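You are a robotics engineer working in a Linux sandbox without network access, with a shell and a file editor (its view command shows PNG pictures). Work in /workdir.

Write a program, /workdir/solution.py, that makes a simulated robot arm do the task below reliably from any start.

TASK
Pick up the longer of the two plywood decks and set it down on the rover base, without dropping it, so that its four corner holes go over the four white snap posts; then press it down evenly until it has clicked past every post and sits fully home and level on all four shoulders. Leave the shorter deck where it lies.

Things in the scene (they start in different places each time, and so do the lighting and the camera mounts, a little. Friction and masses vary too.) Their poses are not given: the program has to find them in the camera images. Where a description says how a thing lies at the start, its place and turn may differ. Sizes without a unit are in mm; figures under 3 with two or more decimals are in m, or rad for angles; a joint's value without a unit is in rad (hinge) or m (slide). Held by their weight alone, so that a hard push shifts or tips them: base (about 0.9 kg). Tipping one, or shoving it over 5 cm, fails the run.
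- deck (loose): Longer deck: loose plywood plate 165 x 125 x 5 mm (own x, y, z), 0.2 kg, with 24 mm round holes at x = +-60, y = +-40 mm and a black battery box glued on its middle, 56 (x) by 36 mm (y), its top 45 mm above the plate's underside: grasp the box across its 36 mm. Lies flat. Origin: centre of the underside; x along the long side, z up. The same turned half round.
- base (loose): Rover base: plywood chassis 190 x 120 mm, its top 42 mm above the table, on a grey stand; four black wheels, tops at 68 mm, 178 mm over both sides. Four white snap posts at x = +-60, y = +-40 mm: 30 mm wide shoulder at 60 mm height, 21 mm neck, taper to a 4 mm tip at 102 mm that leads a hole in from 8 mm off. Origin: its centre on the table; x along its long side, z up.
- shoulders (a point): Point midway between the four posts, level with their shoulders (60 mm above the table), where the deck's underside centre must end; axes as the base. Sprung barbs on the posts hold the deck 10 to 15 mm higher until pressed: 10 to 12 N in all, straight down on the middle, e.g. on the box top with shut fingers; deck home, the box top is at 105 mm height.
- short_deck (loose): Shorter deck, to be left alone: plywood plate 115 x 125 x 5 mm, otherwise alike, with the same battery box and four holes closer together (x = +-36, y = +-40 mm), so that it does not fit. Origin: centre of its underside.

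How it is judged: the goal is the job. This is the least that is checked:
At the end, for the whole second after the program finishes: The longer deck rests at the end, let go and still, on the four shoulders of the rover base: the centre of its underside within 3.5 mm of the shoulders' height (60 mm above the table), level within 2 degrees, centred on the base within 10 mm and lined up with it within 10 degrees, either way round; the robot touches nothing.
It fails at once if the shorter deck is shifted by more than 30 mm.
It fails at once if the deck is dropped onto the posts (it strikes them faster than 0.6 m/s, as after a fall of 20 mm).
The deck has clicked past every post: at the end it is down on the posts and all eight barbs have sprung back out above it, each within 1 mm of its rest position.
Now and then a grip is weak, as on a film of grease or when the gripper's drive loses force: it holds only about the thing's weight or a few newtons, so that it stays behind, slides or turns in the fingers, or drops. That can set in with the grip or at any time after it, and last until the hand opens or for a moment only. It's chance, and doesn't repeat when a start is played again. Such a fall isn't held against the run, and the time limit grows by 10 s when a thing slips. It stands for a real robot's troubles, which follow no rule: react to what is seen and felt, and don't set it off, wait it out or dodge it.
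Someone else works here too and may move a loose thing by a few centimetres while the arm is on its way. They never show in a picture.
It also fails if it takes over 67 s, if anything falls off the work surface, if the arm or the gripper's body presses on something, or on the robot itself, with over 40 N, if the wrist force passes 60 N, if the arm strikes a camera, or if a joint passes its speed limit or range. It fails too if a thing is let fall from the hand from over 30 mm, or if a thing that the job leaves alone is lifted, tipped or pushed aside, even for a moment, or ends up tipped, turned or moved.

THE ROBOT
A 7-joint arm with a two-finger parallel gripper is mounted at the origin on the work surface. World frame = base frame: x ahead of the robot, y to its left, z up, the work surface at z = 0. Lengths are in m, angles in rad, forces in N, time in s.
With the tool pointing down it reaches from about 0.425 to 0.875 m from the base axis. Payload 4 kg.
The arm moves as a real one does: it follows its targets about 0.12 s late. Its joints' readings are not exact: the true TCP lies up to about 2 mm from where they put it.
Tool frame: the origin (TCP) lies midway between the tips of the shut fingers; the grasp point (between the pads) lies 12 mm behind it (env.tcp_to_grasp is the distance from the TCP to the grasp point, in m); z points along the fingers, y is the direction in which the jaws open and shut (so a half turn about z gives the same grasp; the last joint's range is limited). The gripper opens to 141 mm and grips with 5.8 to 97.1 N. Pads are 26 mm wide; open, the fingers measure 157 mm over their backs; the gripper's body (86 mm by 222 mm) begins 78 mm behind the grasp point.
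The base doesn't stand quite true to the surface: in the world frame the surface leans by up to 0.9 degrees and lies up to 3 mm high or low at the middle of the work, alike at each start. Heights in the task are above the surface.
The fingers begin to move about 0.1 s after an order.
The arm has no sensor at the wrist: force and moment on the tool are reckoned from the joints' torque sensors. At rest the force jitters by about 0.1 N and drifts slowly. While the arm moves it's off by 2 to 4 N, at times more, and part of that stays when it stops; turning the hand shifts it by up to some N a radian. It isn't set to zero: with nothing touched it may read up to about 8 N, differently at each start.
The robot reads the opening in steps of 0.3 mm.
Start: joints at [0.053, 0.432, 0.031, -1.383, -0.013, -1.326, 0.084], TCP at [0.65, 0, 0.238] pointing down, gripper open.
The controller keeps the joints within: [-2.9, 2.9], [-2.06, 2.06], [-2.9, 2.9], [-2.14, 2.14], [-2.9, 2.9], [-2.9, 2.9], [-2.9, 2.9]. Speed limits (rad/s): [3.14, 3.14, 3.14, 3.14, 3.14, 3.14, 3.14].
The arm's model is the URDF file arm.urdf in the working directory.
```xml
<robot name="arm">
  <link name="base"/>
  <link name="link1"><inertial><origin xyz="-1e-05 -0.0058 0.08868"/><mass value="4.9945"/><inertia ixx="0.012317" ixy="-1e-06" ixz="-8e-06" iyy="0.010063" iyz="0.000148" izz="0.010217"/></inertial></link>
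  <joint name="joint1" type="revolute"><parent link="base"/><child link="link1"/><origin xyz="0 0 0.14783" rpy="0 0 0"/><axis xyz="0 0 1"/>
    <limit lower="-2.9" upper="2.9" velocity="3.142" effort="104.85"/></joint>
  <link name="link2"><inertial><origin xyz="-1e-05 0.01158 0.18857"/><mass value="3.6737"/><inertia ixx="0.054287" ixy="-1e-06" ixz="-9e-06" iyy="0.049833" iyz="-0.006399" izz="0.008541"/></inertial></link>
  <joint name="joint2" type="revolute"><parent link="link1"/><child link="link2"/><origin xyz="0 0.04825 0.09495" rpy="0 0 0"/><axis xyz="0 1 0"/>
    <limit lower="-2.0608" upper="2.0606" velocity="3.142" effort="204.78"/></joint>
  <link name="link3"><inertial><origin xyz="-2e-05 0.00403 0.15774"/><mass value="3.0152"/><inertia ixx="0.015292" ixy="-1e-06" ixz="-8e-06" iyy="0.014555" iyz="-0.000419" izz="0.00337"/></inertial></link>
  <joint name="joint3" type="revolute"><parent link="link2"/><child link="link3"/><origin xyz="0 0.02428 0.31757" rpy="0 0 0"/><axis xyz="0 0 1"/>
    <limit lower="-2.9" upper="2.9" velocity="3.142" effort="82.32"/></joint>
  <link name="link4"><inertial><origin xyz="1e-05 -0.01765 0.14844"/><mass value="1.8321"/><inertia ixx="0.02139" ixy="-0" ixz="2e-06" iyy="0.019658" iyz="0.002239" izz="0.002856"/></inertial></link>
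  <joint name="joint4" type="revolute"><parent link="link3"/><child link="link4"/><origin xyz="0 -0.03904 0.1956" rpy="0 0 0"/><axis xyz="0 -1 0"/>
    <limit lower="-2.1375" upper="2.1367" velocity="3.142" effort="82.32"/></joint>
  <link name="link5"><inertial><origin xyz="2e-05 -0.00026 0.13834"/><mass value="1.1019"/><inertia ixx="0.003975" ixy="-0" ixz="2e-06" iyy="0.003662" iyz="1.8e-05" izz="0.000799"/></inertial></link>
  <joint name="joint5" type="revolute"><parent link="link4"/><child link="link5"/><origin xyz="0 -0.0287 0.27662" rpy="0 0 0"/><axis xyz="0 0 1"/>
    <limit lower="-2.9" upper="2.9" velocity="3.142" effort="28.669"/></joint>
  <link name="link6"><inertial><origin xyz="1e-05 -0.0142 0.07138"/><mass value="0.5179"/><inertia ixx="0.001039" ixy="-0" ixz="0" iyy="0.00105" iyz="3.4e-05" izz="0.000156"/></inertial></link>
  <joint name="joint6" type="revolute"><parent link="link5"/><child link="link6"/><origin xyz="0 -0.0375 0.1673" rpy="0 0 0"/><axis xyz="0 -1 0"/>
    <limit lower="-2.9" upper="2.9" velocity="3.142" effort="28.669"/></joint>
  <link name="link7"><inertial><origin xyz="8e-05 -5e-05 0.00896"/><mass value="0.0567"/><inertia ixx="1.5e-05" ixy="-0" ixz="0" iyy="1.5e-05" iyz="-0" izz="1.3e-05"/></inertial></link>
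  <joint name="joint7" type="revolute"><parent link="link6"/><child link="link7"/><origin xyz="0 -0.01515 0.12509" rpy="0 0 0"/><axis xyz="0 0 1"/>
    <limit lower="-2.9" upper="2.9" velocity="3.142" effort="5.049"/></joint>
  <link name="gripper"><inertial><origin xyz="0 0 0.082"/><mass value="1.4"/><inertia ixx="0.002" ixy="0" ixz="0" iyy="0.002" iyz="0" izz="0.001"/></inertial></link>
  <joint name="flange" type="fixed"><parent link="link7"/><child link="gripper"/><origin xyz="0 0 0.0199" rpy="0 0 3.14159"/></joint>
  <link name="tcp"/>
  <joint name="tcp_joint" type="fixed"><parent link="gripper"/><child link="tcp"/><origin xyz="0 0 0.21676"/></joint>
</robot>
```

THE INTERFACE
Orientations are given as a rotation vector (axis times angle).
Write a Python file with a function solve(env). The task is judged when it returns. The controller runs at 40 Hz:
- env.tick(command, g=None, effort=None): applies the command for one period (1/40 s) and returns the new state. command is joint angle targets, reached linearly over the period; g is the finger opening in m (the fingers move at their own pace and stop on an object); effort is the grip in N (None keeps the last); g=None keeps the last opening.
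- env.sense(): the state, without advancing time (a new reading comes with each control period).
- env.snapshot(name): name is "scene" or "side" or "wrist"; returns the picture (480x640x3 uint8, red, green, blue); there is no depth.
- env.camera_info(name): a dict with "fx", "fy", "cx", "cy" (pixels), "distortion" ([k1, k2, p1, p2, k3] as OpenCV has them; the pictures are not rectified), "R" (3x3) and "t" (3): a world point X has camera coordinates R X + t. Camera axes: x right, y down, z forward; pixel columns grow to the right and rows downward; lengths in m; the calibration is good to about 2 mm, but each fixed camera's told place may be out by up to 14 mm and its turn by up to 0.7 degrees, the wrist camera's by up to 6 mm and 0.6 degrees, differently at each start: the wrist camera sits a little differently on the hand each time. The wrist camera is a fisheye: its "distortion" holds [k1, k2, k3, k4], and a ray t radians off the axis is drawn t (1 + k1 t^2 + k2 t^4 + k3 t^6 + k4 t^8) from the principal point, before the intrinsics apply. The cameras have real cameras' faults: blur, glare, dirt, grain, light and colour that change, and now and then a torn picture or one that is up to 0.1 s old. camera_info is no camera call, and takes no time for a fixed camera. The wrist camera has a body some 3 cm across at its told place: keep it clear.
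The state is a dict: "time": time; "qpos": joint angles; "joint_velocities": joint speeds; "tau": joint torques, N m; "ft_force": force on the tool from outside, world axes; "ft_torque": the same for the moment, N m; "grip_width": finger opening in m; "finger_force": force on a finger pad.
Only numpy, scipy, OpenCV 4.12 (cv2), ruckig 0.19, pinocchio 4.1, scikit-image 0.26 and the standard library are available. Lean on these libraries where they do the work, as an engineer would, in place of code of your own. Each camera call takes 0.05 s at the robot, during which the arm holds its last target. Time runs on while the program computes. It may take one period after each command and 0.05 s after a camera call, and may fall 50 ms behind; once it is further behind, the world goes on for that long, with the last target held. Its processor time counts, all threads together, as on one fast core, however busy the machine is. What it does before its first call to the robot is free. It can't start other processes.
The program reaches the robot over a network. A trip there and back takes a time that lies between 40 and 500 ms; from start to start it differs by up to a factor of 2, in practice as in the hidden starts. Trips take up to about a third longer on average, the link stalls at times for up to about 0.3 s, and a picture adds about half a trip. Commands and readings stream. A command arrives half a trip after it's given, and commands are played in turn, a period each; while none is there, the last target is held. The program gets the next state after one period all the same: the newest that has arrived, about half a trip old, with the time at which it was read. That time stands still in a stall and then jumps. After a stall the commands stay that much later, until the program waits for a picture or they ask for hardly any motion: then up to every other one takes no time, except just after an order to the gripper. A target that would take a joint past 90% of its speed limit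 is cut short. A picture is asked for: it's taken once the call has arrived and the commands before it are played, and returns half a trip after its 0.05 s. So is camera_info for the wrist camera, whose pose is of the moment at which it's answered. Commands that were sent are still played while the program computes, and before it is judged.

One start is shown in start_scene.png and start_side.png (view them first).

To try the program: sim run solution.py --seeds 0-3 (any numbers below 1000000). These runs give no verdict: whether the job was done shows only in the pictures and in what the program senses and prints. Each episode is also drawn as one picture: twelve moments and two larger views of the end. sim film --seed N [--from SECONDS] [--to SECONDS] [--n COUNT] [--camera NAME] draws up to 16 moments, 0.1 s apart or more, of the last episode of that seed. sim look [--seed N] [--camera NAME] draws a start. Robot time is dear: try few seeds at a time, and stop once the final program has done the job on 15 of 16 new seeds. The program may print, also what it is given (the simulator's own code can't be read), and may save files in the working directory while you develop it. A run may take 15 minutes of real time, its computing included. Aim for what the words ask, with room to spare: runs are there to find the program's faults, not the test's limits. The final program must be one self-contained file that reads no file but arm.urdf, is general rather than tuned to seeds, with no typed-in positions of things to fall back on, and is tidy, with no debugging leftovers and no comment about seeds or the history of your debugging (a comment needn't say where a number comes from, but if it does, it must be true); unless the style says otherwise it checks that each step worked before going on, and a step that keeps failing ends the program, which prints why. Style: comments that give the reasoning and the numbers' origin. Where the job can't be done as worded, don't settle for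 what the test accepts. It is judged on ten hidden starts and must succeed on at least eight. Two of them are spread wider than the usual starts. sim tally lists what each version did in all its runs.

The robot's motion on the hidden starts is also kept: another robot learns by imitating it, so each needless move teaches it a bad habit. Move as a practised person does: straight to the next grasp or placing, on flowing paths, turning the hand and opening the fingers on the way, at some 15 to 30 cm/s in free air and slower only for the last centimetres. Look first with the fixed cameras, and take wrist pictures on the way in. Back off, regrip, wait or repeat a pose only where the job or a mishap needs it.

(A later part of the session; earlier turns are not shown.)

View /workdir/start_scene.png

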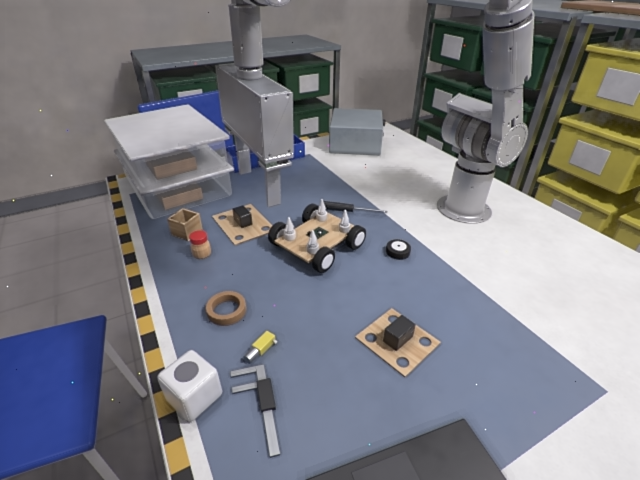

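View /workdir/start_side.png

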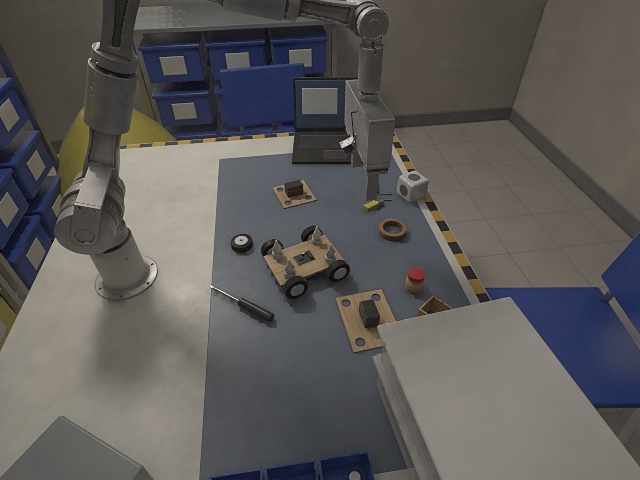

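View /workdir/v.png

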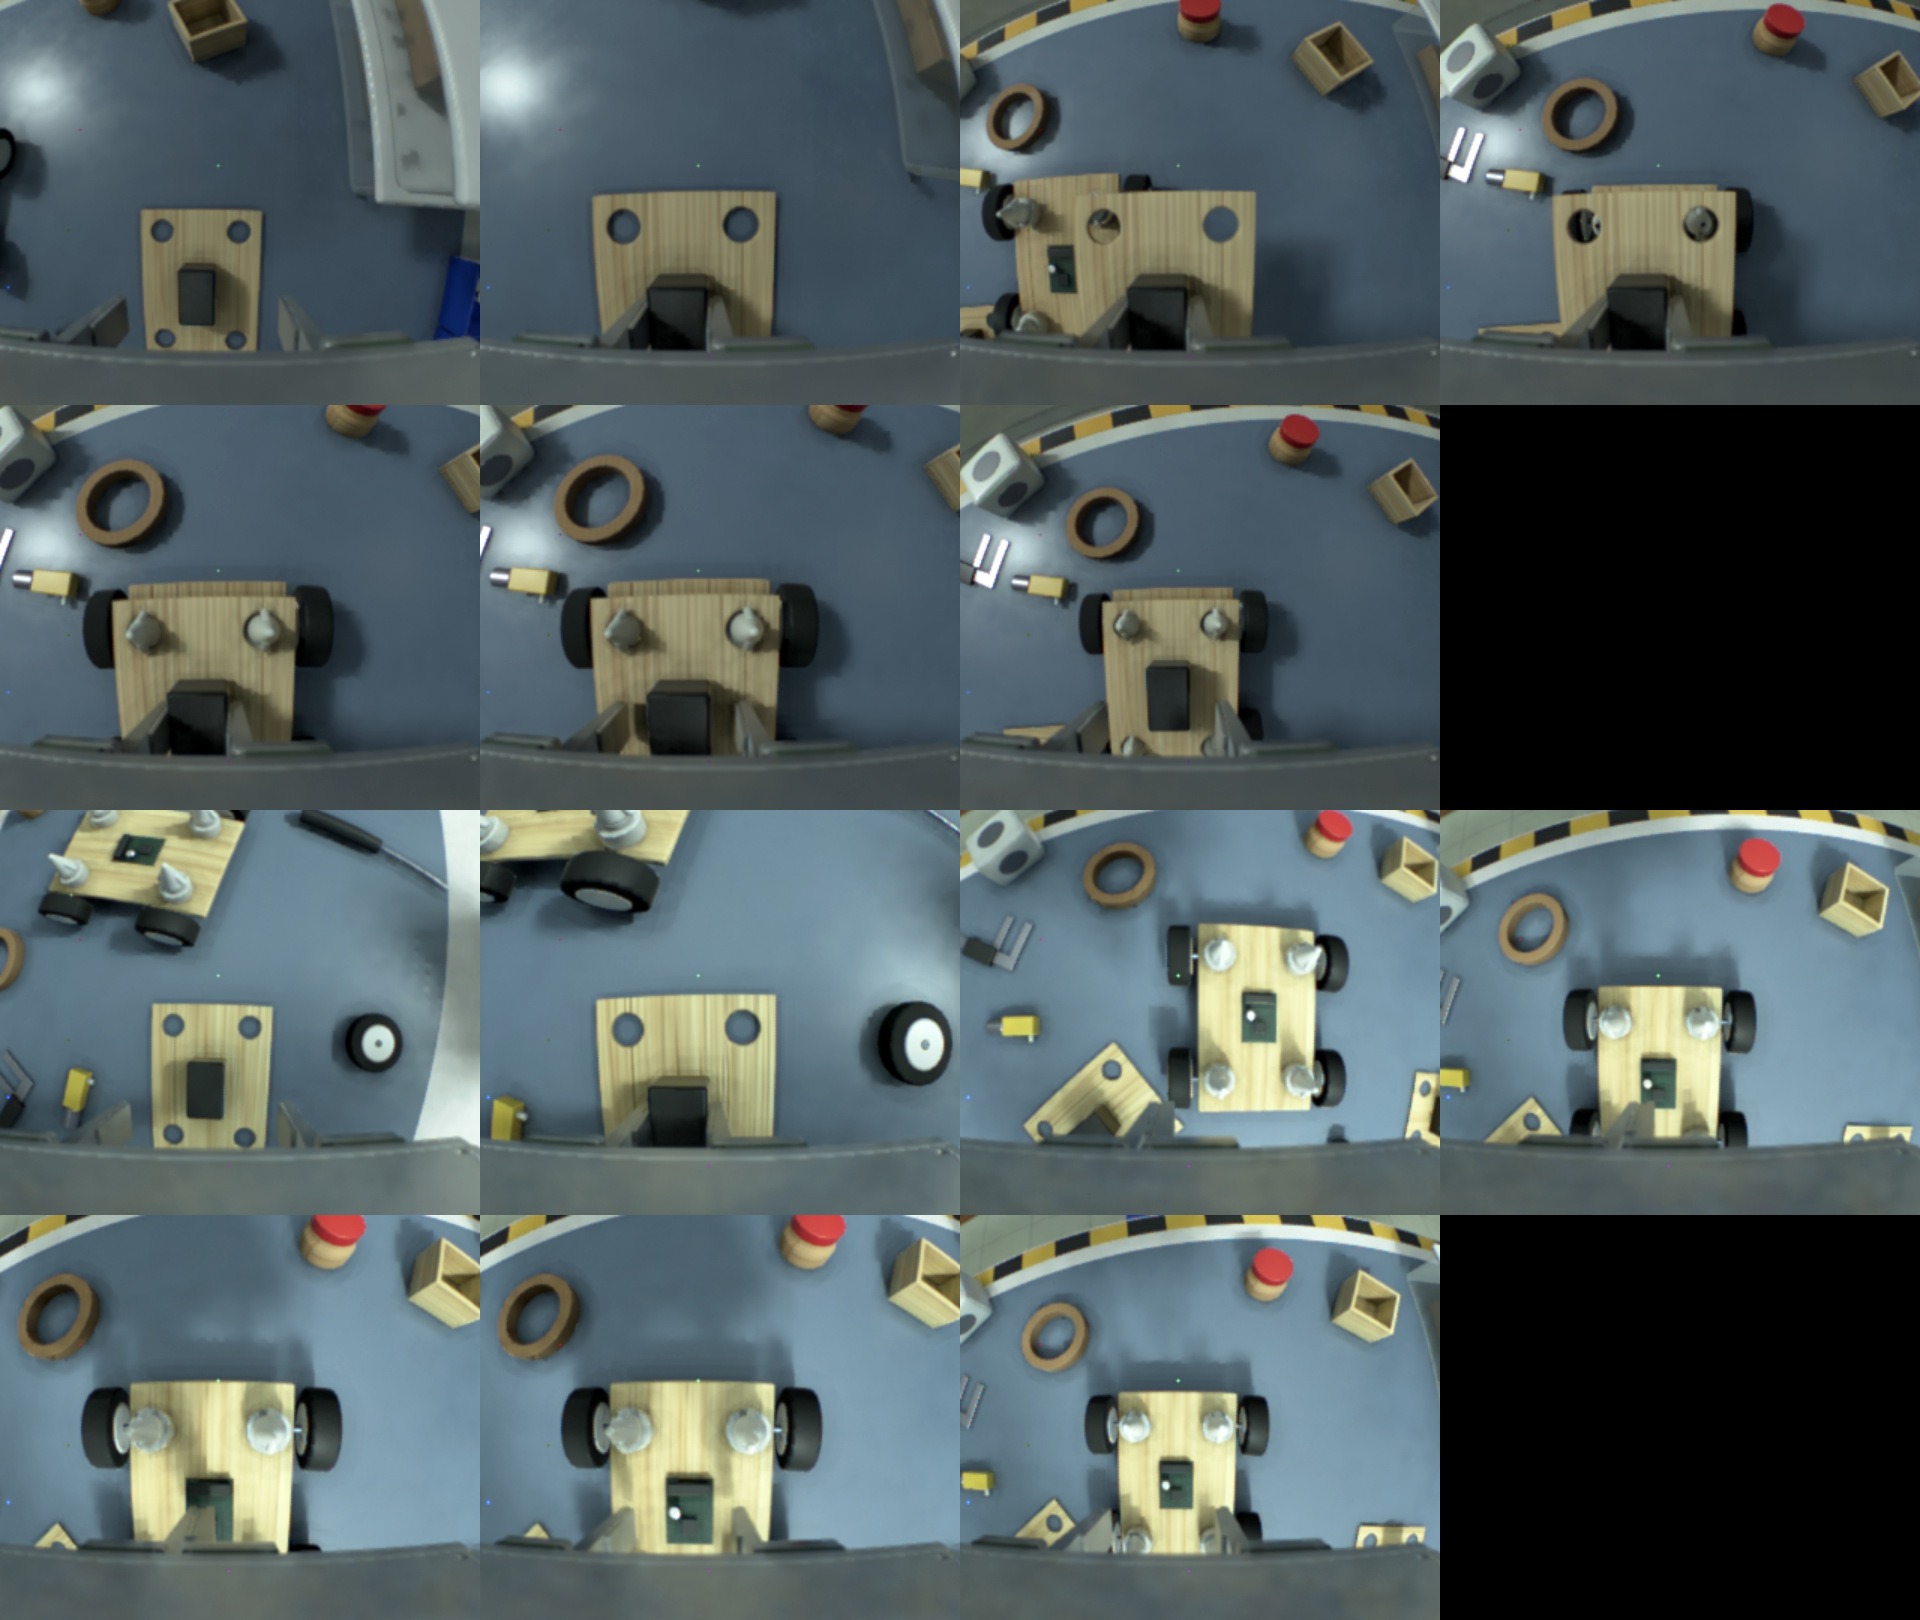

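View /workdir/pics/film_5_2.png

```bash
cd /workdir; sim film --seed 4 --from 5.8 --to 7.3 --n 16 --camera side; sim film --seed 2 --from 6 --to 14 --n 16 --camera wrist; sim tally
```

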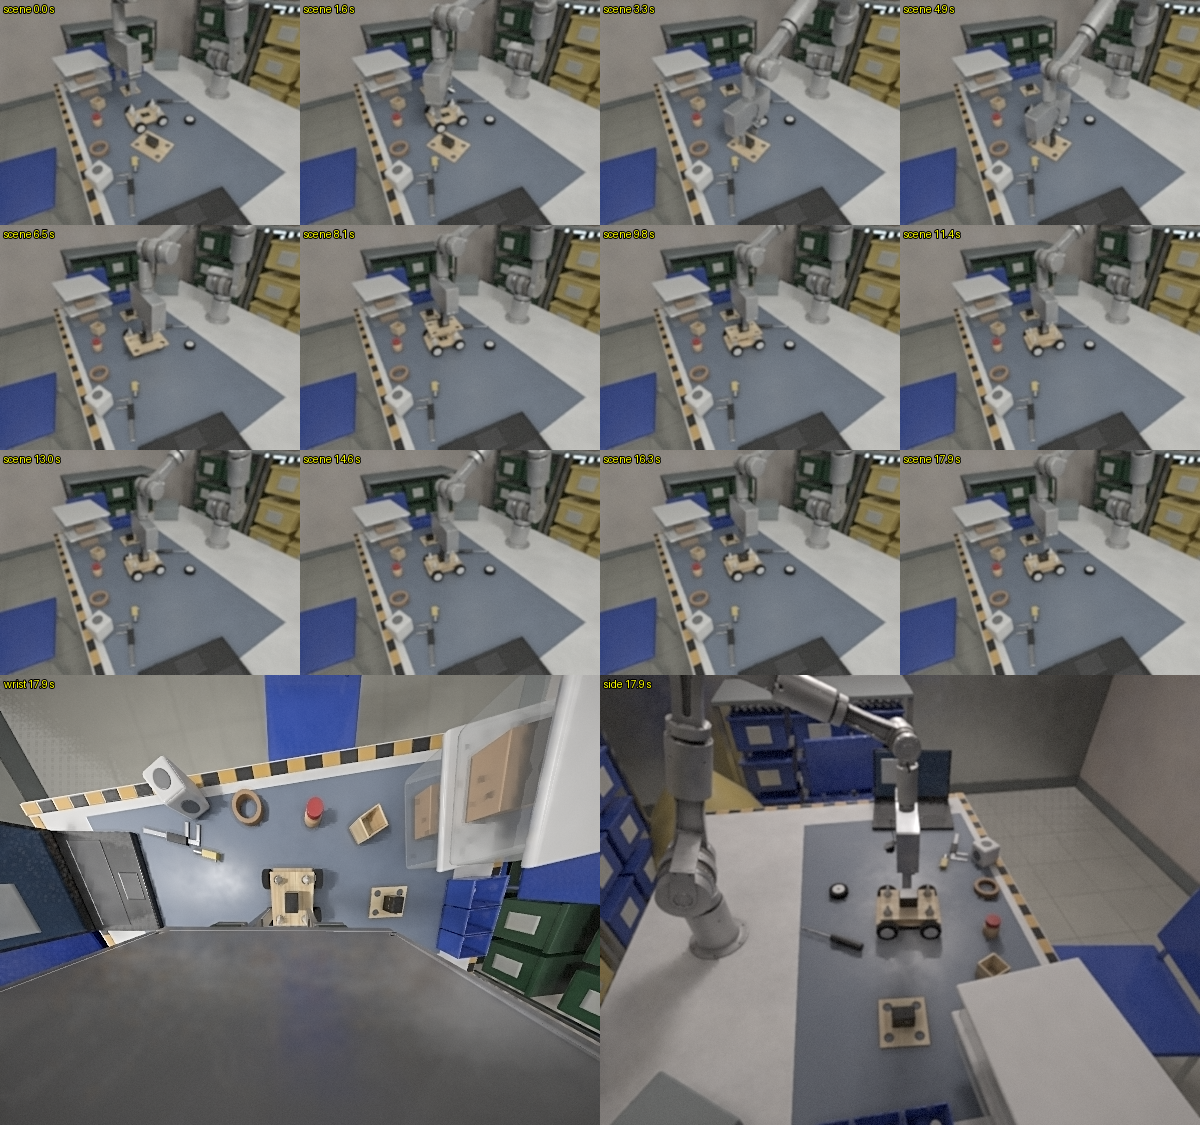

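```text
picture: /workdir/pics/part_0_4.png
picture: /workdir/pics/part_1_2.png
version 1, probe.py: 2 runs, on seeds 0-1; peak wrist force 0 N, highest fall 0 mm, largest shift of a thing to be left alone 0 mm
version 2, dev.py: 3 runs, on seeds 2-4; peak wrist force 32 N, highest fall 77 mm, largest shift of a thing to be left alone 0 mm
The program as it stands hasn't run.
```

View /workdir/pics/part_0_4.png

View /workdir/pics/part_1_2.png

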